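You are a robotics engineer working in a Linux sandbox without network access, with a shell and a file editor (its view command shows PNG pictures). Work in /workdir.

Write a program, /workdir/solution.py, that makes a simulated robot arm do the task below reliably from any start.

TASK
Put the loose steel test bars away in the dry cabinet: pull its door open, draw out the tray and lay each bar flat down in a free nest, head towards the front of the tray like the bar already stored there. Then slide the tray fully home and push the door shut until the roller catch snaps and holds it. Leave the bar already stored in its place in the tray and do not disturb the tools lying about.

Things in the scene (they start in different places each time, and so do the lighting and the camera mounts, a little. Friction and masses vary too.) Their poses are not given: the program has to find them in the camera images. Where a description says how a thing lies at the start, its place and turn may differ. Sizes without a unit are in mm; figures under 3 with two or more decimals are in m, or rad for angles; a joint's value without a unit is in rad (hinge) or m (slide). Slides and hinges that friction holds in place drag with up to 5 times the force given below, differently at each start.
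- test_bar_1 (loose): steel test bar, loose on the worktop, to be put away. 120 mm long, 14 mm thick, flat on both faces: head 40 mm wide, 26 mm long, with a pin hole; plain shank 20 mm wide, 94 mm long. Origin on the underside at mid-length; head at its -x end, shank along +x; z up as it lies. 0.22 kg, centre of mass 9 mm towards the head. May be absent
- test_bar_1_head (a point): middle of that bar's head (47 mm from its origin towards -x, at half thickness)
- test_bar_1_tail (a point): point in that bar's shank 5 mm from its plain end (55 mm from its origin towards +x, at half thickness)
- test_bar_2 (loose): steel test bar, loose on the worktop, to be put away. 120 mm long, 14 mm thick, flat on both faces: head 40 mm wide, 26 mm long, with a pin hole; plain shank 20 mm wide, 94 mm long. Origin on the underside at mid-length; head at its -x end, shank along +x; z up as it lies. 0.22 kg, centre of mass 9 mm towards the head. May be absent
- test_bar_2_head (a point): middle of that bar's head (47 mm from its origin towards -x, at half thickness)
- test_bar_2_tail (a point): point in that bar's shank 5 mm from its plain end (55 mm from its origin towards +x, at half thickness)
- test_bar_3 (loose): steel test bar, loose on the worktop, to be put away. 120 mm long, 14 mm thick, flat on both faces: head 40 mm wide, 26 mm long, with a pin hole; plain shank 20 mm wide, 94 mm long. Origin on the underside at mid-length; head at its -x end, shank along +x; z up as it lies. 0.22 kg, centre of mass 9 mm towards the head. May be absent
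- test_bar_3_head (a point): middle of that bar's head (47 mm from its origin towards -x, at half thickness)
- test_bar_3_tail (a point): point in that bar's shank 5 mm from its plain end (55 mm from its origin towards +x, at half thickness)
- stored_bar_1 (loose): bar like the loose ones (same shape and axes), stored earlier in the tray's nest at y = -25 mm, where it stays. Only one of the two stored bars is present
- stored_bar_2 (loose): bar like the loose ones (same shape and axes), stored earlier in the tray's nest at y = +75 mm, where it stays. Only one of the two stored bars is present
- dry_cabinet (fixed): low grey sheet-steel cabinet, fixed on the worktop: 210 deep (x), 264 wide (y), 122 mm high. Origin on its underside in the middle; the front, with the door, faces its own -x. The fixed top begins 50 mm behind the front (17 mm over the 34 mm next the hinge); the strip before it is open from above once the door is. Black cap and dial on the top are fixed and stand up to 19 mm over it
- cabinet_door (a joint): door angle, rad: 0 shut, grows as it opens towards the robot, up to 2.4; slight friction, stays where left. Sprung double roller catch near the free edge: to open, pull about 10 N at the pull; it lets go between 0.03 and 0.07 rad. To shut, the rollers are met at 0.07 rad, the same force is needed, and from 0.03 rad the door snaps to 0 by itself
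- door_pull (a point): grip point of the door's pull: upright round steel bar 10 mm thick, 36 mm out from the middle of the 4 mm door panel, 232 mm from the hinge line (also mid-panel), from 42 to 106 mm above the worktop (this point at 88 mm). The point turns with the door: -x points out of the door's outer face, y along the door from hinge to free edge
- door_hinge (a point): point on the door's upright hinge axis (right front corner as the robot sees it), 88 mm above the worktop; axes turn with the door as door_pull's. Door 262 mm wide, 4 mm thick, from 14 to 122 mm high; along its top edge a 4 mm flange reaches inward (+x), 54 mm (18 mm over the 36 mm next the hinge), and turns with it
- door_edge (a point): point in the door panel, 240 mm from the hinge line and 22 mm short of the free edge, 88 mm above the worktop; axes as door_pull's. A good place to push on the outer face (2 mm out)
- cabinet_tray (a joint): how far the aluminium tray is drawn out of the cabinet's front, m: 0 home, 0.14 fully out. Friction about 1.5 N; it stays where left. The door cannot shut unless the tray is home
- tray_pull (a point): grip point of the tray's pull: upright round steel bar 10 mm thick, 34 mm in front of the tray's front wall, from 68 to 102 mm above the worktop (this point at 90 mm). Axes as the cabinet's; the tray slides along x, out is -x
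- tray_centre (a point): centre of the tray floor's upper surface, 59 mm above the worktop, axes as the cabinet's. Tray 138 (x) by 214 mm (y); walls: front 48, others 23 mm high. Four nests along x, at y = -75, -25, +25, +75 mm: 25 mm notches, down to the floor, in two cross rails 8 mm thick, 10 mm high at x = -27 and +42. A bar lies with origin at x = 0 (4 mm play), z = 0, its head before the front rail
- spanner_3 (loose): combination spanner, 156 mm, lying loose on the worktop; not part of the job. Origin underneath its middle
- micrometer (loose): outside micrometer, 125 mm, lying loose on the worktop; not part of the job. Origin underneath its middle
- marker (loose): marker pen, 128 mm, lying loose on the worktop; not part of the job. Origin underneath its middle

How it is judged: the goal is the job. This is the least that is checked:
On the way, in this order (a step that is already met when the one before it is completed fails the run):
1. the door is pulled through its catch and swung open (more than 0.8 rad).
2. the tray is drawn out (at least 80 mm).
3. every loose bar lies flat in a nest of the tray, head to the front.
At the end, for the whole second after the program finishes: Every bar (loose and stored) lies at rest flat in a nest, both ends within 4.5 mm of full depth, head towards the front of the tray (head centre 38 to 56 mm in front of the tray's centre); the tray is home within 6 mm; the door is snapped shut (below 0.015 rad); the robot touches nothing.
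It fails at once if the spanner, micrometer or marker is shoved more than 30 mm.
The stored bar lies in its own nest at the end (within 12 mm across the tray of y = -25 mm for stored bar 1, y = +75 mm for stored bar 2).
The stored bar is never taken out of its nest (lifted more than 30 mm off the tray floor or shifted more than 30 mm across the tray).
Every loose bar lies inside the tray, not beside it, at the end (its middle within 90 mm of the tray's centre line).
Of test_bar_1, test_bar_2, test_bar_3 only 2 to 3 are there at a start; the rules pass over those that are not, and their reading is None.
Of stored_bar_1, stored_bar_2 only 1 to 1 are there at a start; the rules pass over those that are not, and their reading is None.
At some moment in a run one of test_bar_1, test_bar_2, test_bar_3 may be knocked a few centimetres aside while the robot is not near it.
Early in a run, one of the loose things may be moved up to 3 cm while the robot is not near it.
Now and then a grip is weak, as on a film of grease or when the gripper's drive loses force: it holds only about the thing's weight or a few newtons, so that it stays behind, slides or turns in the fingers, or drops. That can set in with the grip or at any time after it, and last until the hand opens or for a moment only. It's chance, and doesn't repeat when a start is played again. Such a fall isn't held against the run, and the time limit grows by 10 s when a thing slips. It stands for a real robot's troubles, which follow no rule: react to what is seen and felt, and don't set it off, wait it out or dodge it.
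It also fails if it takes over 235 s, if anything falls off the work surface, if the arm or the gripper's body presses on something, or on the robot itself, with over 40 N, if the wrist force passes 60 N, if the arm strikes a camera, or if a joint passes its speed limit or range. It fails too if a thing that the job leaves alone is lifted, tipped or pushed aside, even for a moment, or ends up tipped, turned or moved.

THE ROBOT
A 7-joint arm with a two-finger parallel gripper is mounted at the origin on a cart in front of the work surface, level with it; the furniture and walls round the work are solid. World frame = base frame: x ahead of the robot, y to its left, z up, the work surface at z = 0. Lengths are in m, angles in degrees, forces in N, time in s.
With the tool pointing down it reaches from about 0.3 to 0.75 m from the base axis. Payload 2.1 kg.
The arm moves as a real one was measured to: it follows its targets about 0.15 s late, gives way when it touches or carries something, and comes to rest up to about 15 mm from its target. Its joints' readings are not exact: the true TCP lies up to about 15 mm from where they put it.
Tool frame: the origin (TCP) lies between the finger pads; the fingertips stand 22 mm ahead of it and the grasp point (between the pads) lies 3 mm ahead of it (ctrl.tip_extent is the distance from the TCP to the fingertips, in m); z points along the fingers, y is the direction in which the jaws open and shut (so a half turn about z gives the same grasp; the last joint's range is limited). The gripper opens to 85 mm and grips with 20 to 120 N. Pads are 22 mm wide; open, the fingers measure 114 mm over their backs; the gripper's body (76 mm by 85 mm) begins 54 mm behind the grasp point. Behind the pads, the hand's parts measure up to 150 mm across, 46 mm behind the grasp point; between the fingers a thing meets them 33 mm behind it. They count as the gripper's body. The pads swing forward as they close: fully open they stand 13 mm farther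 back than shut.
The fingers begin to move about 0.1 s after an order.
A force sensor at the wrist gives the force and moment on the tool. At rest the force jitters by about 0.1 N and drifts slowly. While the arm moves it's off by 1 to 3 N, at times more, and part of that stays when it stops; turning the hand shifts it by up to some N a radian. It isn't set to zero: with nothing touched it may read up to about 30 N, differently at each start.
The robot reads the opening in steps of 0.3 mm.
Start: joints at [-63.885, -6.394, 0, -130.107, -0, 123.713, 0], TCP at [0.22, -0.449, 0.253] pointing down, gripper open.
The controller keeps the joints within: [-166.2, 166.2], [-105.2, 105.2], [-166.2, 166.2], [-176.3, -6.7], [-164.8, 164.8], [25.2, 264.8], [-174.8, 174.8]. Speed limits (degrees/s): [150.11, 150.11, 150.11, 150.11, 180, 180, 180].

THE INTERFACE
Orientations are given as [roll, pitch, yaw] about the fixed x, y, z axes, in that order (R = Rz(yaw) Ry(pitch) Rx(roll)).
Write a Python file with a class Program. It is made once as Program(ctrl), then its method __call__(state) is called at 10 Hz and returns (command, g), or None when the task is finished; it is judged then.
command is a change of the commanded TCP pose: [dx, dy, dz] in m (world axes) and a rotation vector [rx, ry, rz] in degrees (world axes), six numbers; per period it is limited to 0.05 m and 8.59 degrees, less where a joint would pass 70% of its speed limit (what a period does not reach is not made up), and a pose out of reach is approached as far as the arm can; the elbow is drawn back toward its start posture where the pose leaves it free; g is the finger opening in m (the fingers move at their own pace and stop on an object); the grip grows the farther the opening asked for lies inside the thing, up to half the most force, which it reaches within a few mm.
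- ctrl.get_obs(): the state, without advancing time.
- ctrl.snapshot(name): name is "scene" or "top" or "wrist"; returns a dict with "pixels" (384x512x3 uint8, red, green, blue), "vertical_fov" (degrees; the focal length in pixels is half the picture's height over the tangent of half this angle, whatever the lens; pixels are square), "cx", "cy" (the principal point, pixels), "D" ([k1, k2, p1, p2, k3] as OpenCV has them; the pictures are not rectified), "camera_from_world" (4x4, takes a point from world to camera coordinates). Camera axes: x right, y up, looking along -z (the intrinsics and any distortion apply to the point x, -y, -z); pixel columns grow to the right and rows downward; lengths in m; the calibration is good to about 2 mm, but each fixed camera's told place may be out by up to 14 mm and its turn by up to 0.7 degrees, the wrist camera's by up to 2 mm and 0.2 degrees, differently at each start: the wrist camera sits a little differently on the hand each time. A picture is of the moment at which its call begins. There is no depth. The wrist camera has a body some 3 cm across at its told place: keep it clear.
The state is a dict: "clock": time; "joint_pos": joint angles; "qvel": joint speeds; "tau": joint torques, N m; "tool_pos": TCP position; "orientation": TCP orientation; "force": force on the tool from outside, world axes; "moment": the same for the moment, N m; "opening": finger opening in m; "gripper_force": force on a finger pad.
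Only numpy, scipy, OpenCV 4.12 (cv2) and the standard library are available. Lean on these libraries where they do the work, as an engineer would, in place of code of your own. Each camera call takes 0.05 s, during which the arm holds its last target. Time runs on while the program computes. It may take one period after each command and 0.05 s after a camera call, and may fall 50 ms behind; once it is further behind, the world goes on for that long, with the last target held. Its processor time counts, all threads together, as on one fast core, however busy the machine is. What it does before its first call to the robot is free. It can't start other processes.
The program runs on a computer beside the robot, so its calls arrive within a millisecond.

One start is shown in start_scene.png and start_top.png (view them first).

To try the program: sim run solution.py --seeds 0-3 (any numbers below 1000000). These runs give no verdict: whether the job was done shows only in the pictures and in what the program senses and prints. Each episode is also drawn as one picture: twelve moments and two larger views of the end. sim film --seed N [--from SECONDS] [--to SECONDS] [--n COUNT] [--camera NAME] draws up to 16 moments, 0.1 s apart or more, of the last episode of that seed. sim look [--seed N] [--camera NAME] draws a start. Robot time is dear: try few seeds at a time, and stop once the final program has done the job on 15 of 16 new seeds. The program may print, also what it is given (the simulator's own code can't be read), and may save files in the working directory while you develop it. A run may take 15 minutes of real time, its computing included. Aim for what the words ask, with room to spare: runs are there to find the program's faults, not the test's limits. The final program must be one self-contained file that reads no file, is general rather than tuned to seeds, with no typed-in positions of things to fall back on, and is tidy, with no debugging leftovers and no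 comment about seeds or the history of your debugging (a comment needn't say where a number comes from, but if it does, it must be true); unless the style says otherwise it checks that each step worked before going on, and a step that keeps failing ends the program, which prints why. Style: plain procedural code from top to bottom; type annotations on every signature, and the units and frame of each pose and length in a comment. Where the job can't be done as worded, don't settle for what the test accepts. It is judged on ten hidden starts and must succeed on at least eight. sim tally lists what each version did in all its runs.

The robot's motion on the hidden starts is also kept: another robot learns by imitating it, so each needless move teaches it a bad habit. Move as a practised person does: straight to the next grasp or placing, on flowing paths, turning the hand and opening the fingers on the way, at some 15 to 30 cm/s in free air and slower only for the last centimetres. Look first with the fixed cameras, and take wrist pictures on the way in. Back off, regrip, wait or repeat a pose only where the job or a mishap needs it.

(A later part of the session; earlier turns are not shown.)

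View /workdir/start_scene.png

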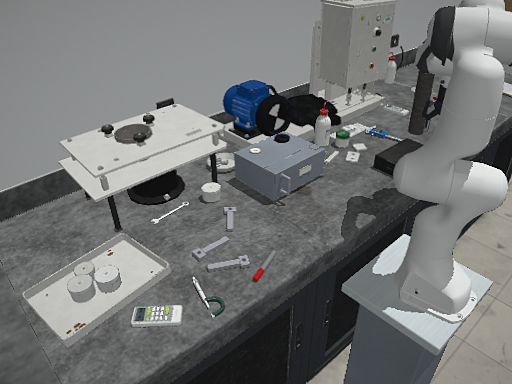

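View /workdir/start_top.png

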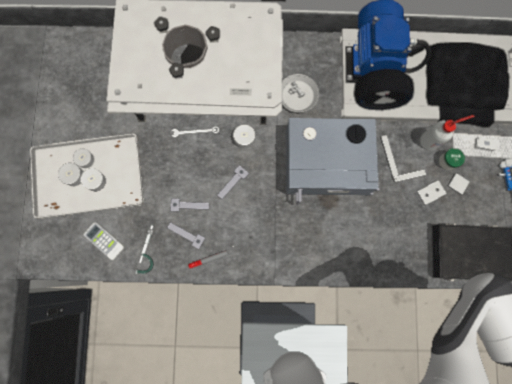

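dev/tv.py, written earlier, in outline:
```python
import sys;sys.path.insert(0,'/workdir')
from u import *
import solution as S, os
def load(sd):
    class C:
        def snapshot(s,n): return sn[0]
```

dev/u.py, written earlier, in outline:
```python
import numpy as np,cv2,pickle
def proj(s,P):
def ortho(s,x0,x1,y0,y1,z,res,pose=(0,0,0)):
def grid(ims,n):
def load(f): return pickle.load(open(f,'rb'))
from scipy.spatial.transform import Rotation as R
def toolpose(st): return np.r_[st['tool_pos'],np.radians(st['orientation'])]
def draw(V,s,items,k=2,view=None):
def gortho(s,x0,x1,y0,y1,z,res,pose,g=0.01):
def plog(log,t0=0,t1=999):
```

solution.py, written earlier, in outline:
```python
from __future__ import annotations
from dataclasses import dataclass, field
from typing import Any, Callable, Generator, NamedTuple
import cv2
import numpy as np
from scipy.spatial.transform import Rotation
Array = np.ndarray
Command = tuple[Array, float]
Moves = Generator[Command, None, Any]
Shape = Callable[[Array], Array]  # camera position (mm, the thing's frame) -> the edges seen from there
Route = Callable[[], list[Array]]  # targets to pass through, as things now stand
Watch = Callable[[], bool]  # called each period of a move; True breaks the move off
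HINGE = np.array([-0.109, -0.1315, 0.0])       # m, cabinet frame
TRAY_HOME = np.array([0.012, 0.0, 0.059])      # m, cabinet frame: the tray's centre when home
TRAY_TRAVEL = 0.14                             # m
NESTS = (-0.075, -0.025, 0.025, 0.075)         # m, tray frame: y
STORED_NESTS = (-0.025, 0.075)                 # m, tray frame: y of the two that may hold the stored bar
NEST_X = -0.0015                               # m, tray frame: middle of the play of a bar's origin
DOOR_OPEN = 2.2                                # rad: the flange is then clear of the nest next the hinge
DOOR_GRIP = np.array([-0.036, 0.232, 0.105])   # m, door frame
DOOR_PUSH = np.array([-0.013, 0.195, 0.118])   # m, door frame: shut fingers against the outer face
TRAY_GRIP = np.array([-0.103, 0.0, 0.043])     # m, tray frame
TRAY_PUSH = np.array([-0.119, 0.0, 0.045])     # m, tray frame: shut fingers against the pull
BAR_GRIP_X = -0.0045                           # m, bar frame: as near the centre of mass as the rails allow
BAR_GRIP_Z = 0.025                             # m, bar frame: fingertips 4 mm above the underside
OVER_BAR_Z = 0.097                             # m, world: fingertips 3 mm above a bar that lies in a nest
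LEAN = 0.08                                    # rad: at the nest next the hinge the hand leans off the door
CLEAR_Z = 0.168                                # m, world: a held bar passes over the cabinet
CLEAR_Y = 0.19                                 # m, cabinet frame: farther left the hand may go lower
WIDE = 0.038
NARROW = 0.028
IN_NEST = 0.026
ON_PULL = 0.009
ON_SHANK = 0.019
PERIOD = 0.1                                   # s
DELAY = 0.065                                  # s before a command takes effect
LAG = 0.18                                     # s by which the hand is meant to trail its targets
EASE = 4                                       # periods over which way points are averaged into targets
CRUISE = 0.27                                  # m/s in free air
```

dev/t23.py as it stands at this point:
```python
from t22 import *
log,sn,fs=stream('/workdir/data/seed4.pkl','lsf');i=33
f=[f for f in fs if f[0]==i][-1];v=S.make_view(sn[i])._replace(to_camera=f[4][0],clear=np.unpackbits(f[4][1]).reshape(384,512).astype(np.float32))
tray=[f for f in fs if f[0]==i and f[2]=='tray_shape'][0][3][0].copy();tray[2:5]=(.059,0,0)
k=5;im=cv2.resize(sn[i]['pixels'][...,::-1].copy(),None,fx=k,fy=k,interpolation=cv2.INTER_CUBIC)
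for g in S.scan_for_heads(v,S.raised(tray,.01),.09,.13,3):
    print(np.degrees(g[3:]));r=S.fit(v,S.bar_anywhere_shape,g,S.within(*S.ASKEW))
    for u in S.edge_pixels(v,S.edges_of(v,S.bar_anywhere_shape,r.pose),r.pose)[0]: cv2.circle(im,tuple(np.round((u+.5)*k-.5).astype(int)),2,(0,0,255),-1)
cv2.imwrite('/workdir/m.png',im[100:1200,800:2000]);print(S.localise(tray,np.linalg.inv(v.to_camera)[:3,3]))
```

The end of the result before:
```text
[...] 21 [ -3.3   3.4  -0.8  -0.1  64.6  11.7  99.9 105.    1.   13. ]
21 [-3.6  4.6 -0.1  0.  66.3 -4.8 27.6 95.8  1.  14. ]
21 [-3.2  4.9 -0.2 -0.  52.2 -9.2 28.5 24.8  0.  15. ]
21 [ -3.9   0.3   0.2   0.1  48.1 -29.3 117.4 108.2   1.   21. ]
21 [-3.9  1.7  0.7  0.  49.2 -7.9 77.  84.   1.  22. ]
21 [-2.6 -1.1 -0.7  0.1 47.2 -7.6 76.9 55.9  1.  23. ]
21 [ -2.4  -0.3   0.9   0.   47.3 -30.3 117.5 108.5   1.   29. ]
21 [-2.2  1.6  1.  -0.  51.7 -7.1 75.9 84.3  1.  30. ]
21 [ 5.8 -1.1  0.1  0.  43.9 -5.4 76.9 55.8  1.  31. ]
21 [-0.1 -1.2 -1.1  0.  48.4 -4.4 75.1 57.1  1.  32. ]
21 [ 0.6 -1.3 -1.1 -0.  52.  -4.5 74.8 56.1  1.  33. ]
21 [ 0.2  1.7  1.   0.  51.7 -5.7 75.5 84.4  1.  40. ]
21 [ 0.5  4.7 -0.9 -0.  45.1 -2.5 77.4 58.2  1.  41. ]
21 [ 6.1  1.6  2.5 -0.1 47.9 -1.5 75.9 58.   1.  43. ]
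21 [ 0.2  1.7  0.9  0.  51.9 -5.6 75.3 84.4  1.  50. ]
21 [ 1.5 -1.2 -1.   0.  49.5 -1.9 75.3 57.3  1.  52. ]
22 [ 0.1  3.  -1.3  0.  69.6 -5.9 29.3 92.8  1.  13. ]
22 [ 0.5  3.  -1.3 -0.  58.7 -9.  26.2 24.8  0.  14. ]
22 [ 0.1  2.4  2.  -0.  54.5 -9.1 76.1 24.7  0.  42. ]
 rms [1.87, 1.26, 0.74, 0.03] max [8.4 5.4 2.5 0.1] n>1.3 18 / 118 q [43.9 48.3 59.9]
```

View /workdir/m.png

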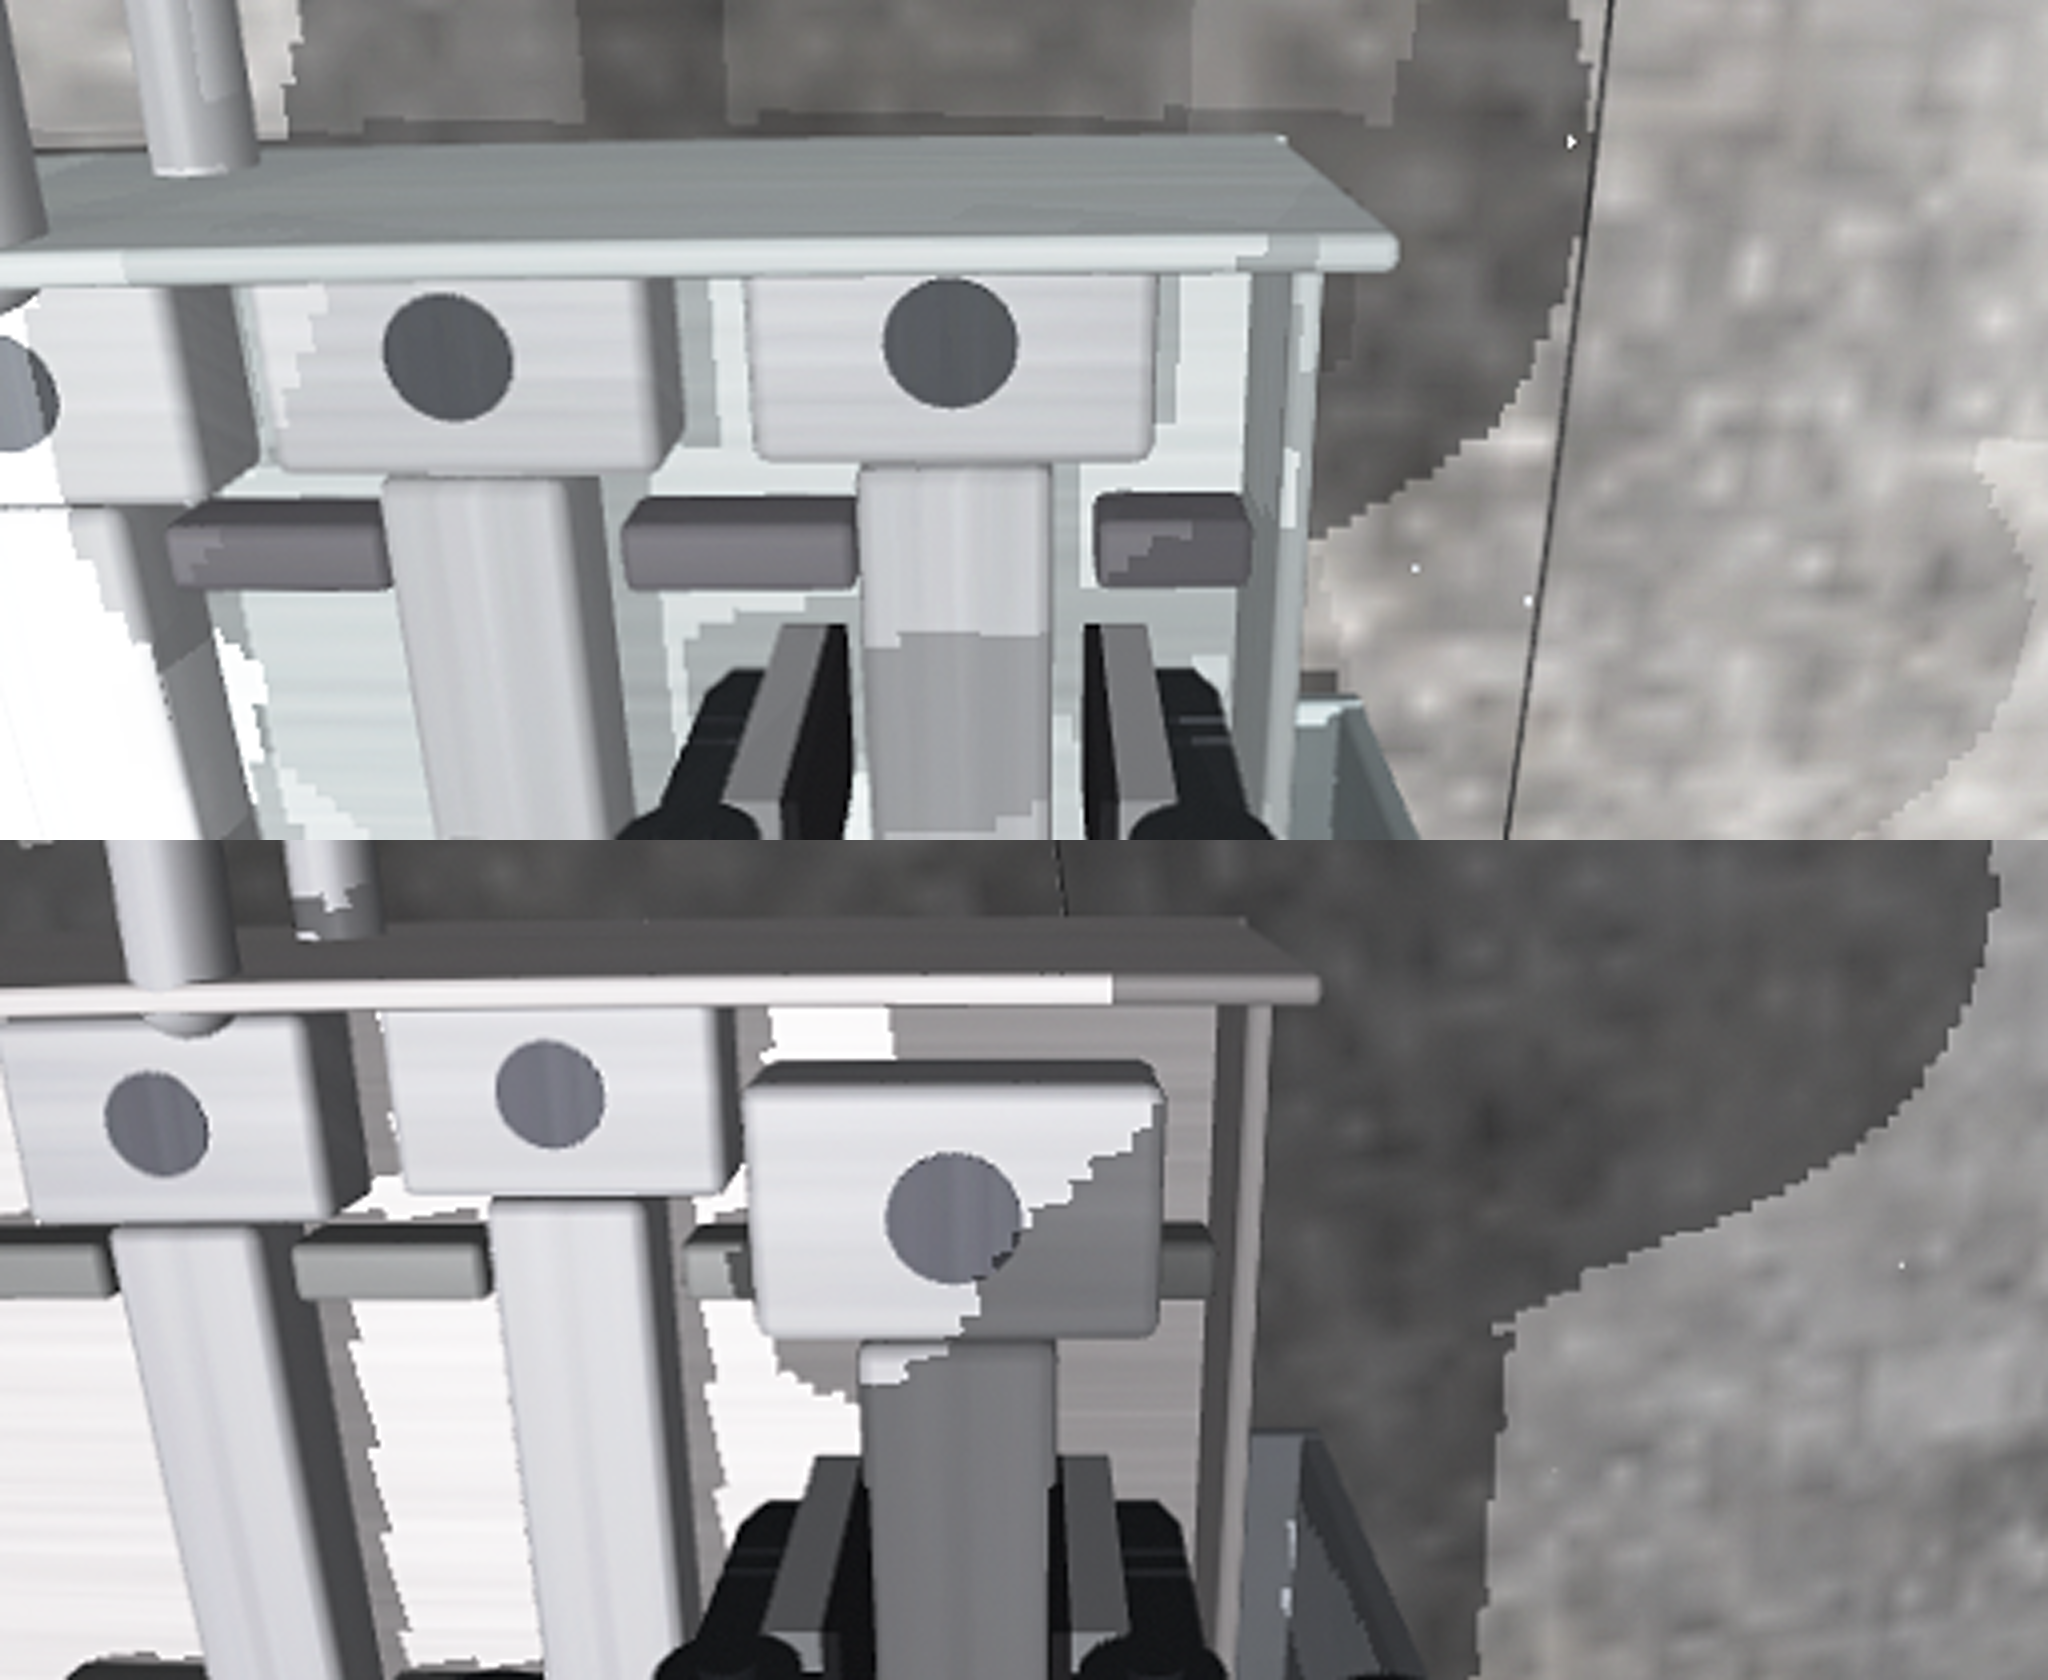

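```bash
cd /workdir/dev && cat > t26.py <<'E'
from tv import *
from solution import line,sides,facing
def mk(wall=1,front=1,inner=104,outer=107,ends=1.4,wstep=7,osign=0):
  def tray_shape(eye):
    edges=[]
    if front:
        edges += [line((-69,-107,48),(-69,107,48),12,-1), line((-66,-107,48),(-66,107,48),12,1 if eye[0]>-66 else 0)]
        if eye[0]<-75: edges += [line((-69,-107,-3),(-69,107,-3),12)]
        if eye[0]<-75 and front>1: edges += [line((-69,y,-3),(-69,y,48),8) for y in (-107,107)]
    else:
        f = -3 if eye[0] < -69 else 48
        edges += [line((-69, -107, f), (-69, 107, f), 9)]
    for s in (-1,1):
        if not wall:
            if s*eye[1]<107: edges.append(line((-66,s*107,23),(69,s*107,23),7))
            continue
        edges.append(line((-60,s*outer,23),(66,s*outer,23),wstep,-s*osign))
        if s*eye[1]<inner-4:
            edges += [line((-60,s*inner,23),(66,s*inner,23),wstep,s)]
            if wall>1: edges += [line((-60,s*inner,0),(66,s*inner,0),wstep,-s)]
    for x in (-27, 42):
        for right, left in ((-104, -87.5), (-62.5, -37.5), (-12.5, 12.5), (37.5, 62.5), (87.5, 104)):
            for a, b in sides([(x - 4, right), (x + 4, right), (x + 4, left), (x - 4, left)]):
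                z = 0 if facing(a, b, eye) > 0 else 10
                if a[0] == b[0]:
                    edges.append(line((*a, z), (*b, z), 6, -1))
                elif abs(a[1]) < 100 and ends:
                    edges.append(line(((3 * a[0] + b[0]) / 4, a[1], z), ((a[0] + 3 * b[0]) / 4, a[1], z), ends, -1))
    return np.vstack(edges)
  return tray_shape
if __name__=='__main__':
  for k in (dict(wall=1,front=0),dict(wall=2,front=0),dict(wall=2,front=1),dict(wall=2,front=2),dict(wall=2,front=2,osign=1),dict(wall=2,front=2,osign=1,ends=2),dict(wall=2,front=2,osign=1,inner=104.5),dict(wall=2,front=2,osign=1,inner=105,outer=107.5)): ev(mk(**k),name=k)
E
python3 t26.py
```

```text
{'wall': 1, 'front': 0} rms [1.78, 1.43, 0.68, 0.03] max [8.4 5.7 3.4 0.1] n>1.3 14 / 118 q [41.6 49.4 61.7]
{'wall': 2, 'front': 0} rms [1.69, 1.29, 0.66, 0.04] max [8.4 5.4 3.2 0.1] n>1.3 11 / 118 q [46.4 51.5 60.7]
{'wall': 2, 'front': 1} rms [1.7, 1.37, 0.84, 0.04] max [8.2 5.4 6.2 0.1] n>1.3 13 / 118 q [45.  53.9 63.6]
{'wall': 2, 'front': 2} rms [1.7, 1.31, 0.85, 0.04] max [8.2 5.4 6.  0.1] n>1.3 11 / 118 q [45.  53.7 63.6]
{'wall': 2, 'front': 2, 'osign': 1} rms [1.7, 1.31, 0.87, 0.04] max [8.2 5.4 6.  0.1] n>1.3 11 / 118 q [45.  53.7 63.2]
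{'wall': 2, 'front': 2, 'osign': 1, 'ends': 2} rms [1.7, 1.09, 0.82, 0.04] max [8.2 5.2 6.2 0.1] n>1.3 8 / 118 q [42.  55.  64.9]
{'wall': 2, 'front': 2, 'osign': 1, 'inner': 104.5} rms [1.7, 1.21, 0.72, 0.04] max [8.2 5.3 3.2 0.1] n>1.3 10 / 118 q [45.  54.4 63.4]
{'wall': 2, 'front': 2, 'osign': 1, 'inner': 105, 'outer': 107.5} rms [1.7, 1.17, 0.97, 0.04] max [8.2 5.3 3.6 0.2] n>1.3 10 / 118 q [45.  54.  62.5]
```

```bash
cd /workdir/dev && cat > t27.py <<'E'
from t26 import *
sh=mk(wall=2,front=2,osign=1,ends=2);ev(sh,1.3) if 0 else 0
ims=[];n=0
for sd,(ref,vs) in D.items():
    R=[S.fit(v,sh,ref,S.within(.003,.0022,.002,.005,.005,.005)) for v,h,held,i in vs]
    ys=np.array([S.localise(ref,f.pose[:3])[1:]*1e3 for f in R]);ys-=np.median(ys,0)
    for (v,h,held,i),f,y in zip(vs,R,ys):
        if abs(y[0])>1.3 or abs(y[1])>2:
            print(sd,i,y,f.quality,f.share,S.localise(ref,h[:3])*1e3)
            im=cv2.resize(v.colour[...,::-1],None,fx=2,fy=2,interpolation=cv2.INTER_CUBIC);im[cv2.resize(v.clear,None,fx=2,fy=2)<.5]//=2
            for u in S.edge_pixels(v,S.edges_of(v,sh,f.pose),f.pose)[0]: cv2.circle(im,tuple(np.round((u+.5)*2-.5).astype(int)),2,(0,0,255),-1)
            cv2.putText(im,'%d %d'%(sd,i),(5,25),0,.8,(0,255,255),2);ims.append(im[:640])
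cv2.imwrite('/workdir/m.png',grid(ims[:6],2))
E
python3 t27.py
```

View /workdir/m.png

```text
21 21 [-4.2  1. ] 0.46498142516728114 0.3760330578512397 [-29.3 117.4 108.2]
21 29 [-5.1  1.2] 0.5063211627756421 0.359504132231405 [-30.3 117.5 108.5]
21 39 [-5.1  1.3] 0.5330066194098487 0.34710743801652894 [-30.3 117.4 108.5]
21 49 [-5.1  1.4] 0.5104517171124688 0.34710743801652894 [-30.4 117.  108.6]
22 42 [-0.4  2.3] 0.5832794338165237 0.3057553956834532 [-9.1 76.1 24.7]
23 25 [-3.5 -6.2] 0.5130998335099792 0.5431654676258992 [ -4.4 -25.7  26. ]
```

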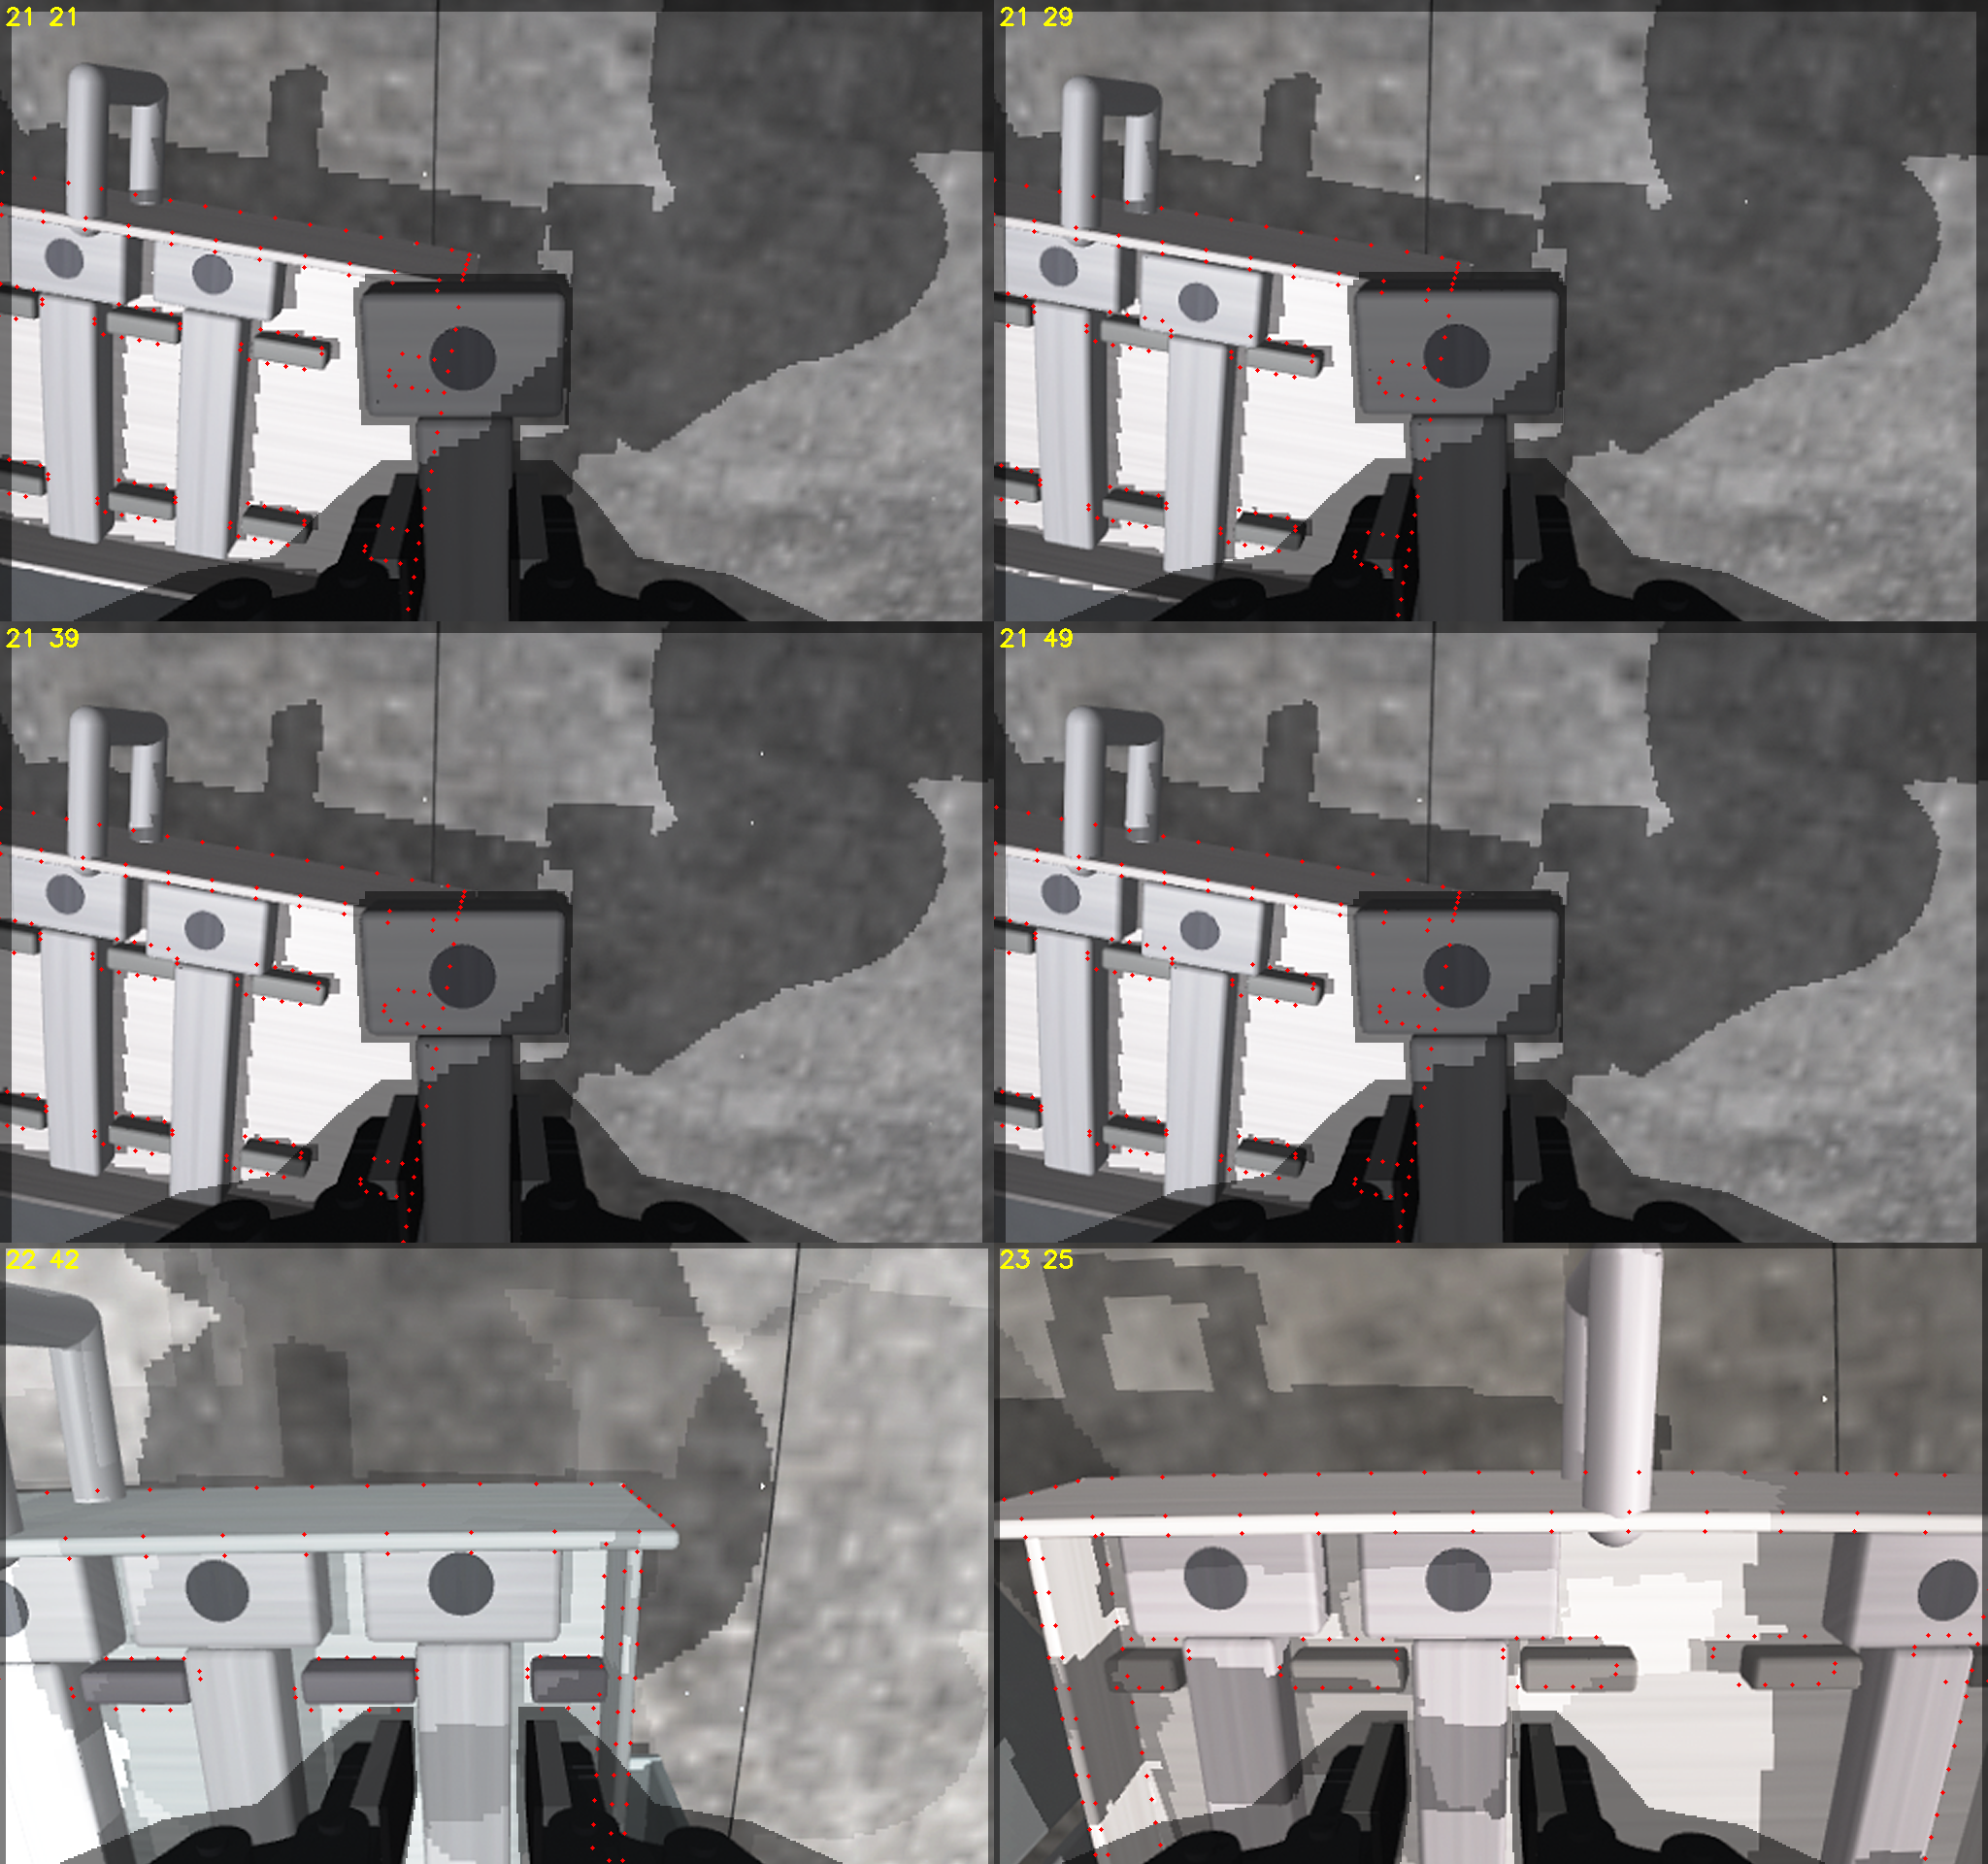

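```bash
cd /workdir/dev && python3 show.py 21 l 26.6 29.2; python3 show.py 21 f 26 29; python3 show.py 21 p 22 23 30 31
```

View /workdir/m.png

```text
26.65  540   47  100   -8 |e   0.1  -1.8  -1.8  -0.3   0.1   0.6 |F   0.3  -0.3  -2.0 |g 18.3 62 q7 10
26.75  540   47   96   -8 |e   0.3  -1.5  -0.4  -0.4   0.0   0.4 |F   0.1  -0.3  -2.1 |g 18.3 62 q7 11
26.85  540   47   92   -8 |e  -0.1  -0.6  -0.5  -0.3   0.1   0.3 |F  -0.3   1.0  -1.4 |g 18.3 62 q7 11
26.95  540   47   88   -8 |e  -0.2   0.2  -0.7  -0.2   0.1   0.3 |F  -0.8   0.4  -1.5 |g 18.3 62 q7 11
27.05  540   47   86   -8 |e   0.0   0.2  -0.6  -0.2   0.1   0.1 |F  -0.5   0.1  -1.6 |g 18.3 62 q7 11
27.15  541   46   96   -8 |e   1.1  -0.0   2.2  -0.1  -0.1   0.1 |F  -2.0   0.6   5.2 |g 18.3 63 q7 11
27.25  541   46  102   -8 |e   1.1  -0.1   5.2  -0.0  -0.1   0.0 |F  -1.7   0.3   5.4 |g 18.3 63 q7 11
27.35  542   46  111   -8 |e   1.0  -0.0   5.1  -0.0  -0.1   0.0 |F  -0.7  -0.2   1.3 |g 18.3 63 q7 11
27.45  543   46  122   -8 |e  -0.0   0.1  -3.4   0.1  -0.1  -0.0 |F  -0.6  -0.0  -2.3 |g 18.3 62 q7 11
27.55  543   46  129   -8 |e   0.0   0.4  -6.7   0.1   0.0  -0.0 |F  -1.4  -0.2  -2.9 |g 18.3 62 q7 11
27.65  543   46  134   -8 |e   1.1   1.1  -7.6   0.1   0.1   0.0 |F  -0.8   0.0  -3.3 |g 18.3 62 q7 11
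27.75  544   46  140   -8 |e   2.1   1.5  -6.3   0.2   0.0   0.1 |F   0.5  -0.4  -1.8 |g 18.3 62 q7 11
27.90  543   48  148   -8 |e   1.1   0.9  -2.1   0.2  -0.0   0.1 |F  -0.8   0.3  -1.3 |g 18.3 62 q7 11
28.00  540   54  157   -6 |e   0.1   0.4  -0.4   0.1   0.0   0.1 |F  -0.6   0.3  -1.9 |g 18.3 62 q7 11
28.10  536   65  165   -4 |e  -0.7   0.4  -3.3   0.1   0.1   0.3 |F  -0.0  -0.6  -2.4 |g 18.3 62 q7 11
28.20  530   80  168    0 |e  -0.8   0.8  -5.2  -0.0   0.1   0.3 |F   0.0  -0.3  -3.0 |g 18.3 62 q7 11
28.30  522   99  168    4 |e  -0.0   0.7  -4.4  -0.1   0.1  -0.1 |F  -0.1  -0.4  -1.8 |g 18.3 62 q7 11
28.40  515  118  168    9 |e   1.4  -0.0  -2.3  -0.0  -0.0  -0.2 |F   0.2  -0.6  -0.7 |g 18.3 62 q7 9
28.50  508  136  168   13 |e   2.8  -1.6   0.7   0.1  -0.4  -0.4 |F  -0.1  -1.1  -2.0 |g 18.3 62 q7 8
28.60  500  155  168   17 |e   1.4  -2.6   1.6   0.0  -0.3  -0.7 |F   0.1  -0.9  -1.6 |g 18.3 62 q7 6
28.70  493  173  168   21 |e  -0.7  -1.7   0.5  -0.0   0.0  -0.8 |F  -0.7  -0.1  -1.8 |g 18.3 62 q7 4
28.80  485  192  168   26 |e  -1.9  -0.8  -0.3   0.1   0.2  -0.9 |F  -0.2   0.2  -3.3 |g 18.3 62 q7 2
28.90  478  210  168   30 |e  -1.9  -0.7  -0.5   0.1   0.3  -0.9 |F   0.1   0.0  -2.2 |g 18.3 62 q7 -0
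29.00  470  229  168   34 |e  -1.7  -1.0  -0.4   0.2   0.3  -0.9 |F   0.7   0.6  -3.1 |g 18.3 62 q7 -2
29.10  463  247  168   39 |e  -1.5  -1.2  -0.3   0.2   0.3  -0.9 |F  -0.4   0.9  -0.4 |g 18.3 62 q7 -4
29.20  457  263  168   42 |e  -1.8  -1.4  -0.2   0.2   0.3  -0.9 |F  -0.1  -0.7  -1.8 |g 18.3 62 q7 -6
22 26.4 tray        538.1  -28.5   61.4   -0.0   -0.0   -7.8 | d  -0.0   0.2   1.2 q 0.52 s 0.48 39ms
22 26.4 bar_anywhe    7.3    0.5  -24.9    0.0   -0.1    0.2 | d  -0.0   0.1   0.3 q 0.78 s 0.58 31ms
23 27.8 tray        539.3  -28.3   61.1   -0.0    0.0   -7.8 | d   1.1   0.3   0.7 q 0.50 s 0.35 15ms
23 27.8 bar_anywhe    7.3    0.4  -24.6    0.0   -0.1    0.2 | d   0.0  -0.1   0.3 q 0.80 s 0.58 23ms
23 27.8 bar_anywhe    7.4    0.3  -24.4    0.0   -0.6    0.3 | d   0.1  -0.1   0.5 q 0.79 s 0.57 27ms
errors [-0.02  0.23  0.99 -0.08  1.28 -0.4   0.58] [-0.0007 -0.0004  0.0002  0.0018  0.0001 -0.0002]
```

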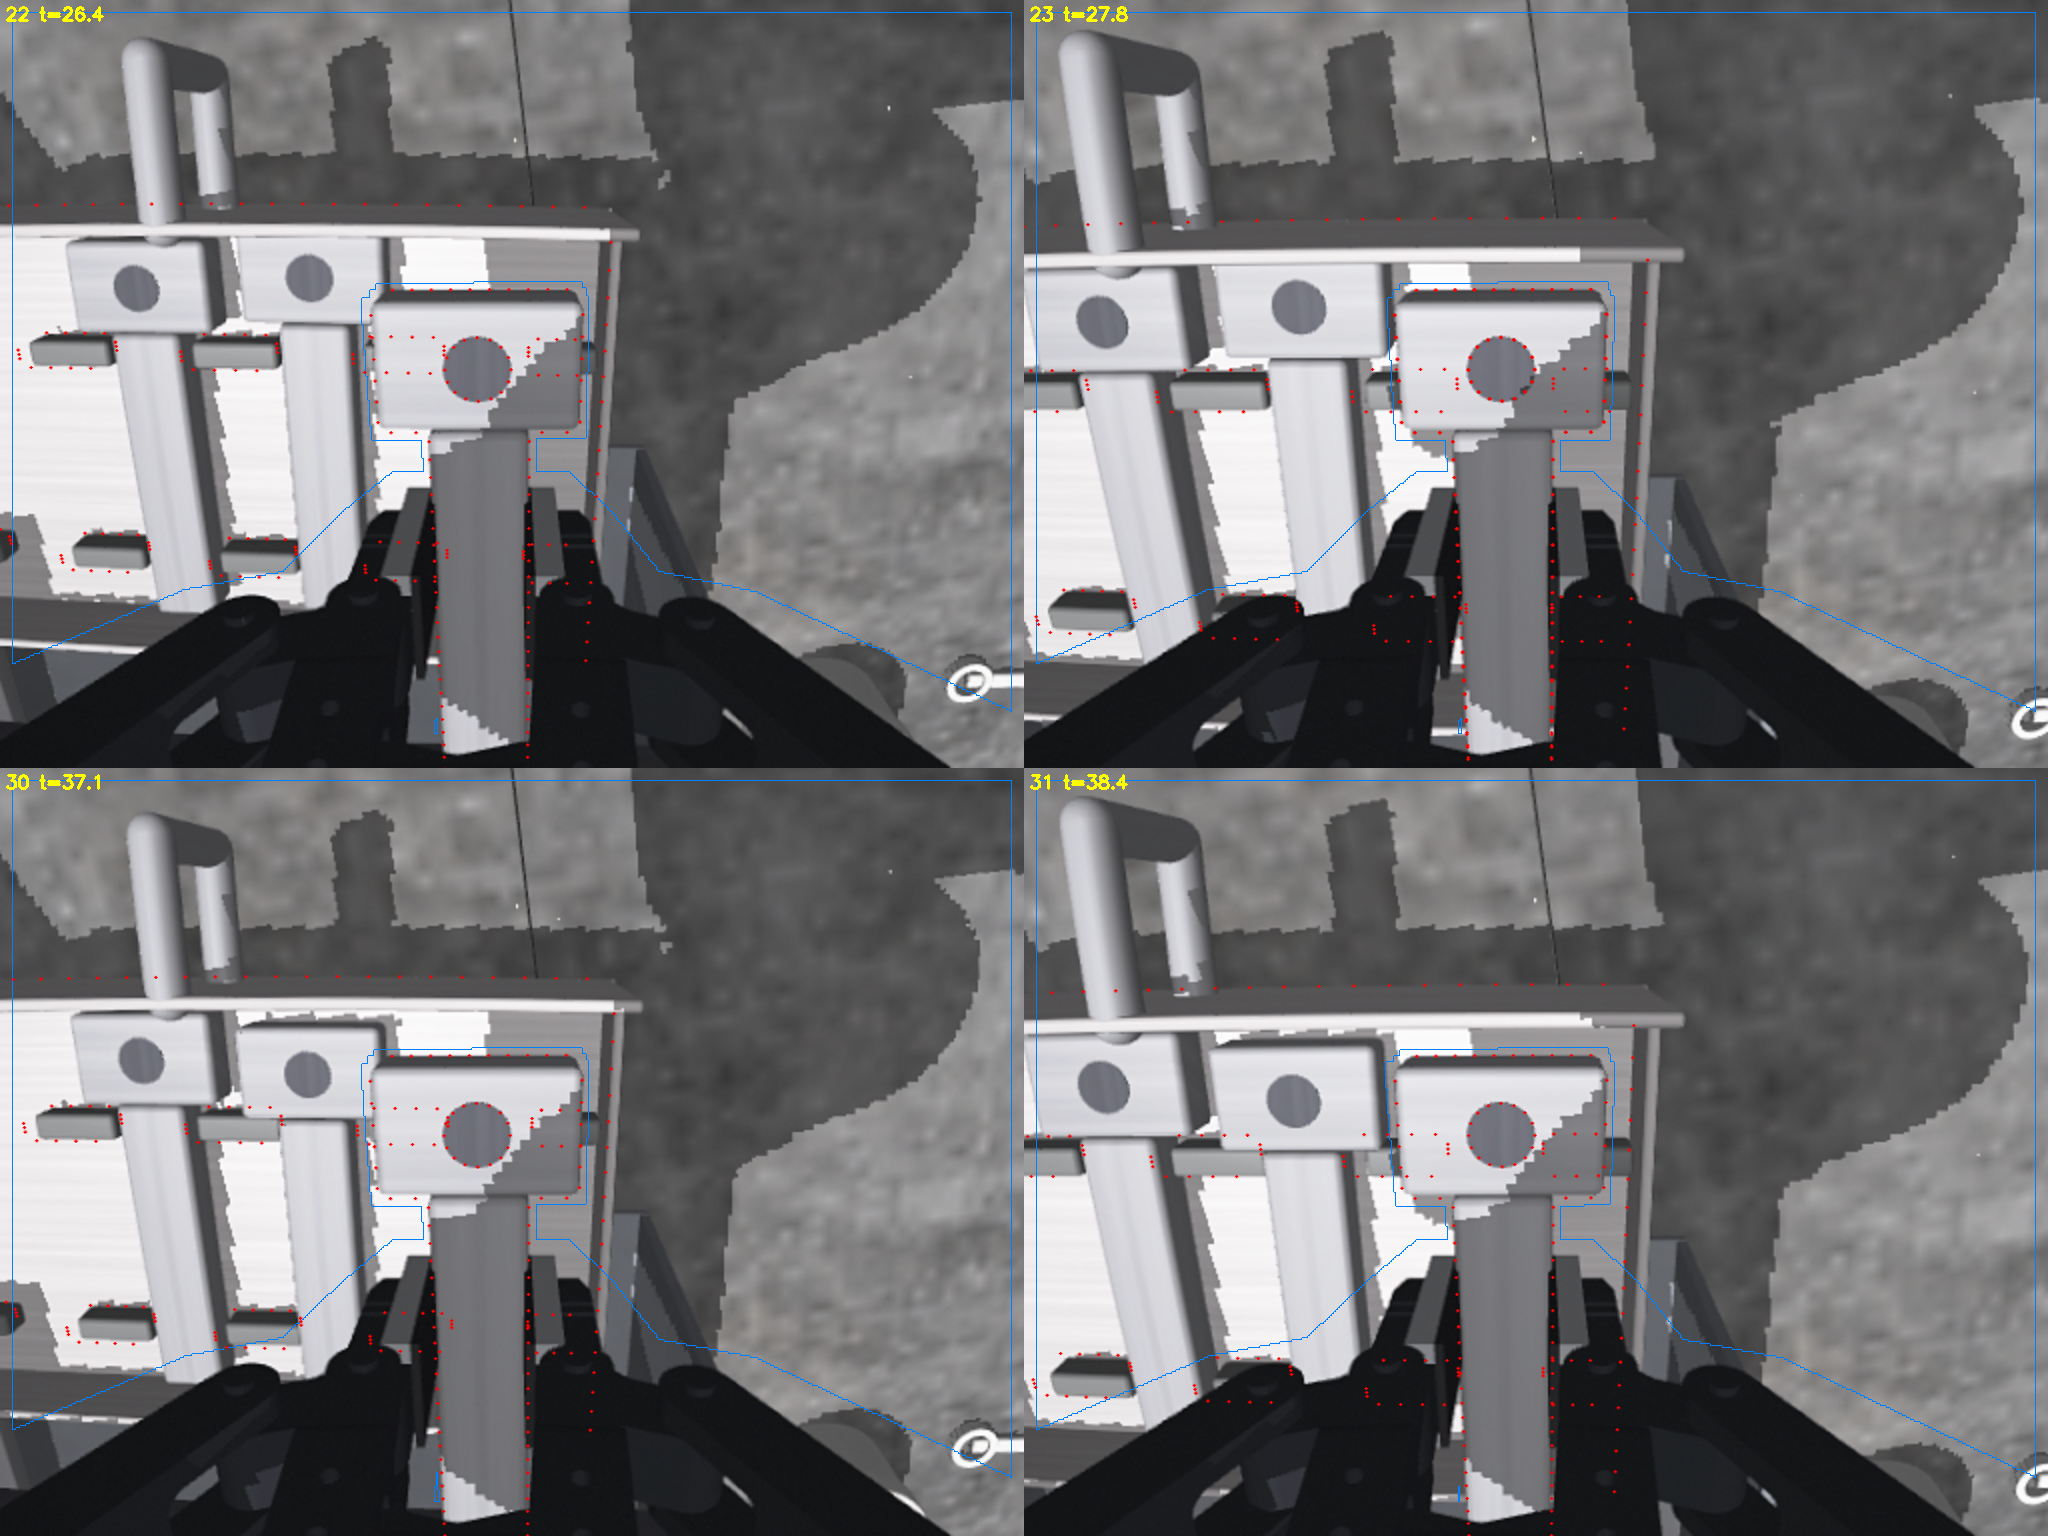

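```bash
cd /workdir/dev && cat > t28.py <<'E'
from t26 import *
import tv
from solution import *
LAM=[0]
def fit2(view,shape,expected,doubt):
    edges = edges_of(view, shape, expected)
    spread = np.sqrt(np.diag(doubt))
    reach = np.clip(2.4 * spread[:2].max(), 0.004, 0.048)
    starts = search(view, edges, [expected], reach, np.clip(reach / 6, 0.001, 0.0045))[:4] + [expected]
    fits = [refine(view, edges_of(view, shape, start), start, expected, doubt, (6, 4, 3, 2)) for start in starts]
    si=np.linalg.inv(doubt)
    return max(fits, key=lambda f: f.quality*f.share*np.exp(-LAM[0]*(f.pose-expected)@si@(f.pose-expected)))
S.fit=fit2
# reference from pictures in which the whole width is seen
sh=mk(wall=2,front=2,osign=1,ends=2)
REF={}
for sd,(ref,vs) in D.items():
    R=[S.fit(v,sh,ref,within(.003,.0022,.002,.005,.005,.005)) for v,h,held,i in vs]
    w=np.array([f.quality*f.share for f in R]);P=np.array([f.pose for f in R]);r=np.median(P[w>=np.median(w)],0);r[3:5]=0
    REF[sd]=[r+0 for f in R]
    for k,f in enumerate(R): REF[sd][k][:]=moved(r,vec(localise(r,f.pose[:3])[0],0,0))
def ev2(shape,name):
    E=[];rng=np.random.default_rng(1)
    for sd,(_,vs) in D.items():
        for (v,h,held,i),ref in zip(vs,REF[sd]):
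          for _ in range(2):
            f=S.fit(v,shape,ref+np.r_[rng.normal(0,1,3)*[.002,.001,.001],0,0,0],within(.003,.0014,.0018,.006,.006,.004));l=localise(ref,h[:3]);p=np.r_[0,np.clip(l[1],-.075,.075),0]
            E.append(np.r_[(localise(ref,locate(f.pose,p))-p)*1e3,f.quality,f.share,l*1e3,sd,i])
    E=np.array(E);bad=abs(E[:,1])>1.3;print(name,'rms',np.sqrt((E[:,:3]**2).mean(0)).round(2).tolist(),'max',abs(E[:,:3]).max(0),bad.sum(),len(E),'q',np.percentile(E[:,3],[0,10,50]).round(2).tolist(),[(int(e[-2]),int(e[-1]),round(e[1],1),round(e[4],2),int(e[6])) for e in E[bad].tolist()][:8])
ev2(S.tray_shape,'old')
for lam in (0,.01):
    LAM[0]=lam
    for k in (dict(wall=2,front=2,osign=1,ends=2),dict(wall=2,front=2,osign=1,ends=2,inner=104.3),dict(wall=2,front=0,osign=1,ends=2)): ev2(mk(**k),(lam,k))
E
python3 t28.py
```

```bash
cd /workdir/dev && cat > t29.py <<'E'
import sys;sys.path.insert(0,'/workdir')
from u import *
from solution import *
def feat(view,bar,g):
    rings = np.stack([disc(-47, 0, 14, r, 16, 0)[:, :3] for r in (6.4-g, 6.4+g)])
    hole, rim = sample(view.shade, project(view, locate(bar, rings)));d=rim-hole
    return np.percentile(d,15),np.percentile(d,25),np.median(d)
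T=[];F=[]
for fn in [f'seed{s}' for s in (0,1,2,3,4,5,20,21,22,23)]+['stray5']:
    log,sn,fs=stream(f'/workdir/data/{fn}.pkl','lsf')
    for n,t,name,(p,q,sh),(Tc,cl,ex),dt in fs:
        if name.startswith('bar') and n<len(sn):
            v=make_view(sn[n])._replace(to_camera=Tc);r=[q,*feat(v,p,2.5),*feat(v,p,1.5)]
            (T if q>.66 else F if q<.5 else []).append(r)
T=np.array(T);F=np.array(F);np.set_printoptions(precision=2,suppress=True)
print(len(T),len(F));print(np.percentile(T,[0,1,3,10],axis=0));print(np.percentile(F,[100,97,90,80],axis=0))
for j,a in ((1,.04),(2,.05),(4,.04),(5,.06)): m=3 if j<4 else 6;print(j,((T[:,j]>a)&(T[:,m]>.1)).mean(),((F[:,j]>a)&(F[:,m]>.1)).mean())
E
python3 t29.py
```

```text
old rms [0.23, 1.27, 0.77] max [1.  5.9 2.7] 34 236 q [0.39, 0.47, 0.6] [(1, 31, -2.8, 0.61, 44), (1, 31, -2.9, 0.61, 44), (5, 12, -1.3, 0.42, 107), (5, 12, -1.8, 0.42, 107), (5, 18, -1.6, 0.46, 123), (21, 21, -3.2, 0.52, 113), (21, 21, -3.0, 0.51, 113), (21, 22, -3.0, 0.48, 73)]
(0, {'wall': 2, 'front': 2, 'osign': 1, 'ends': 2}) rms [0.1, 0.49, 0.56] max [0.7 3.2 2.4] 6 236 q [0.43, 0.55, 0.65] [(5, 12, -1.5, 0.31, 107), (21, 39, 2.4, 0.36, 113), (21, 49, -2.8, 0.33, 113), (22, 20, -3.2, 0.41, 110), (23, 22, -1.4, 0.37, 93), (23, 22, -1.4, 0.37, 93)]
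(0, {'wall': 2, 'front': 2, 'osign': 1, 'ends': 2, 'inner': 104.3}) rms [0.1, 0.49, 0.67] max [0.7 3.2 2.4] 6 236 q [0.43, 0.56, 0.65] [(5, 12, -1.5, 0.31, 107), (21, 39, 2.4, 0.36, 113), (21, 49, -2.8, 0.33, 113), (22, 20, -3.2, 0.41, 110), (23, 22, -1.4, 0.37, 93), (23, 22, -1.4, 0.37, 93)]
(0, {'wall': 2, 'front': 0, 'osign': 1, 'ends': 2}) rms [0.23, 0.61, 0.64] max [1.2 3.2 3.4] 11 236 q [0.39, 0.53, 0.62] [(5, 12, -1.4, 0.32, 107), (5, 12, -1.8, 0.32, 107), (21, 21, -2.8, 0.37, 113), (21, 39, 2.4, 0.36, 113), (21, 49, -2.8, 0.36, 113), (22, 20, -3.2, 0.4, 110), (22, 20, -2.4, 0.4, 110), (22, 30, -3.0, 0.39, 110)]
(0.01, {'wall': 2, 'front': 2, 'osign': 1, 'ends': 2}) rms [0.1, 0.49, 0.56] max [0.7 3.2 2.4] 6 236 q [0.43, 0.55, 0.65] [(5, 12, -1.5, 0.31, 107), (21, 39, 2.4, 0.36, 113), (21, 49, -2.8, 0.33, 113), (22, 20, -3.2, 0.41, 110), (23, 22, -1.4, 0.37, 93), (23, 22, -1.4, 0.37, 93)]
(0.01, {'wall': 2, 'front': 2, 'osign': 1, 'ends': 2, 'inner': 104.3}) rms [0.1, 0.49, 0.67] max [0.7 3.2 2.4] 6 236 q [0.43, 0.56, 0.65] [(5, 12, -1.5, 0.31, 107), (21, 39, 2.4, 0.36, 113), (21, 49, -2.8, 0.33, 113), (22, 20, -3.2, 0.41, 110), (23, 22, -1.4, 0.37, 93), (23, 22, -1.4, 0.37, 93)]
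(0.01, {'wall': 2, 'front': 0, 'osign': 1, 'ends': 2}) rms [0.23, 0.61, 0.64] max [1.2 3.2 3.4] 11 236 q [0.39, 0.53, 0.62] [(5, 12, -1.4, 0.32, 107), (5, 12, -1.8, 0.32, 107), (21, 21, -2.8, 0.37, 113), (21, 39, 2.4, 0.36, 113), (21, 49, -2.8, 0.36, 113), (22, 20, -3.2, 0.4, 110), (22, 20, -2.4, 0.4, 110), (22, 30, -3.0, 0.39, 110)]
```

```text
272 195
[[0.66 0.03 0.25 0.42 0.07 0.39 0.42]
 [0.67 0.07 0.39 0.43 0.17 0.4  0.43]
 [0.67 0.14 0.41 0.44 0.39 0.42 0.43]
 [0.69 0.43 0.45 0.49 0.44 0.46 0.49]]
[[ 0.5   0.77  0.78  0.8   0.76  0.77  0.79]
 [ 0.49  0.68  0.71  0.78  0.72  0.72  0.74]
 [ 0.47  0.09  0.22  0.51  0.01  0.04  0.37]
 [ 0.43  0.    0.01  0.15 -0.    0.    0.1 ]]
1 0.9926470588235294 0.1282051282051282
2 1.0 0.14871794871794872
4 1.0 0.06666666666666667
5 1.0 0.08717948717948718
```

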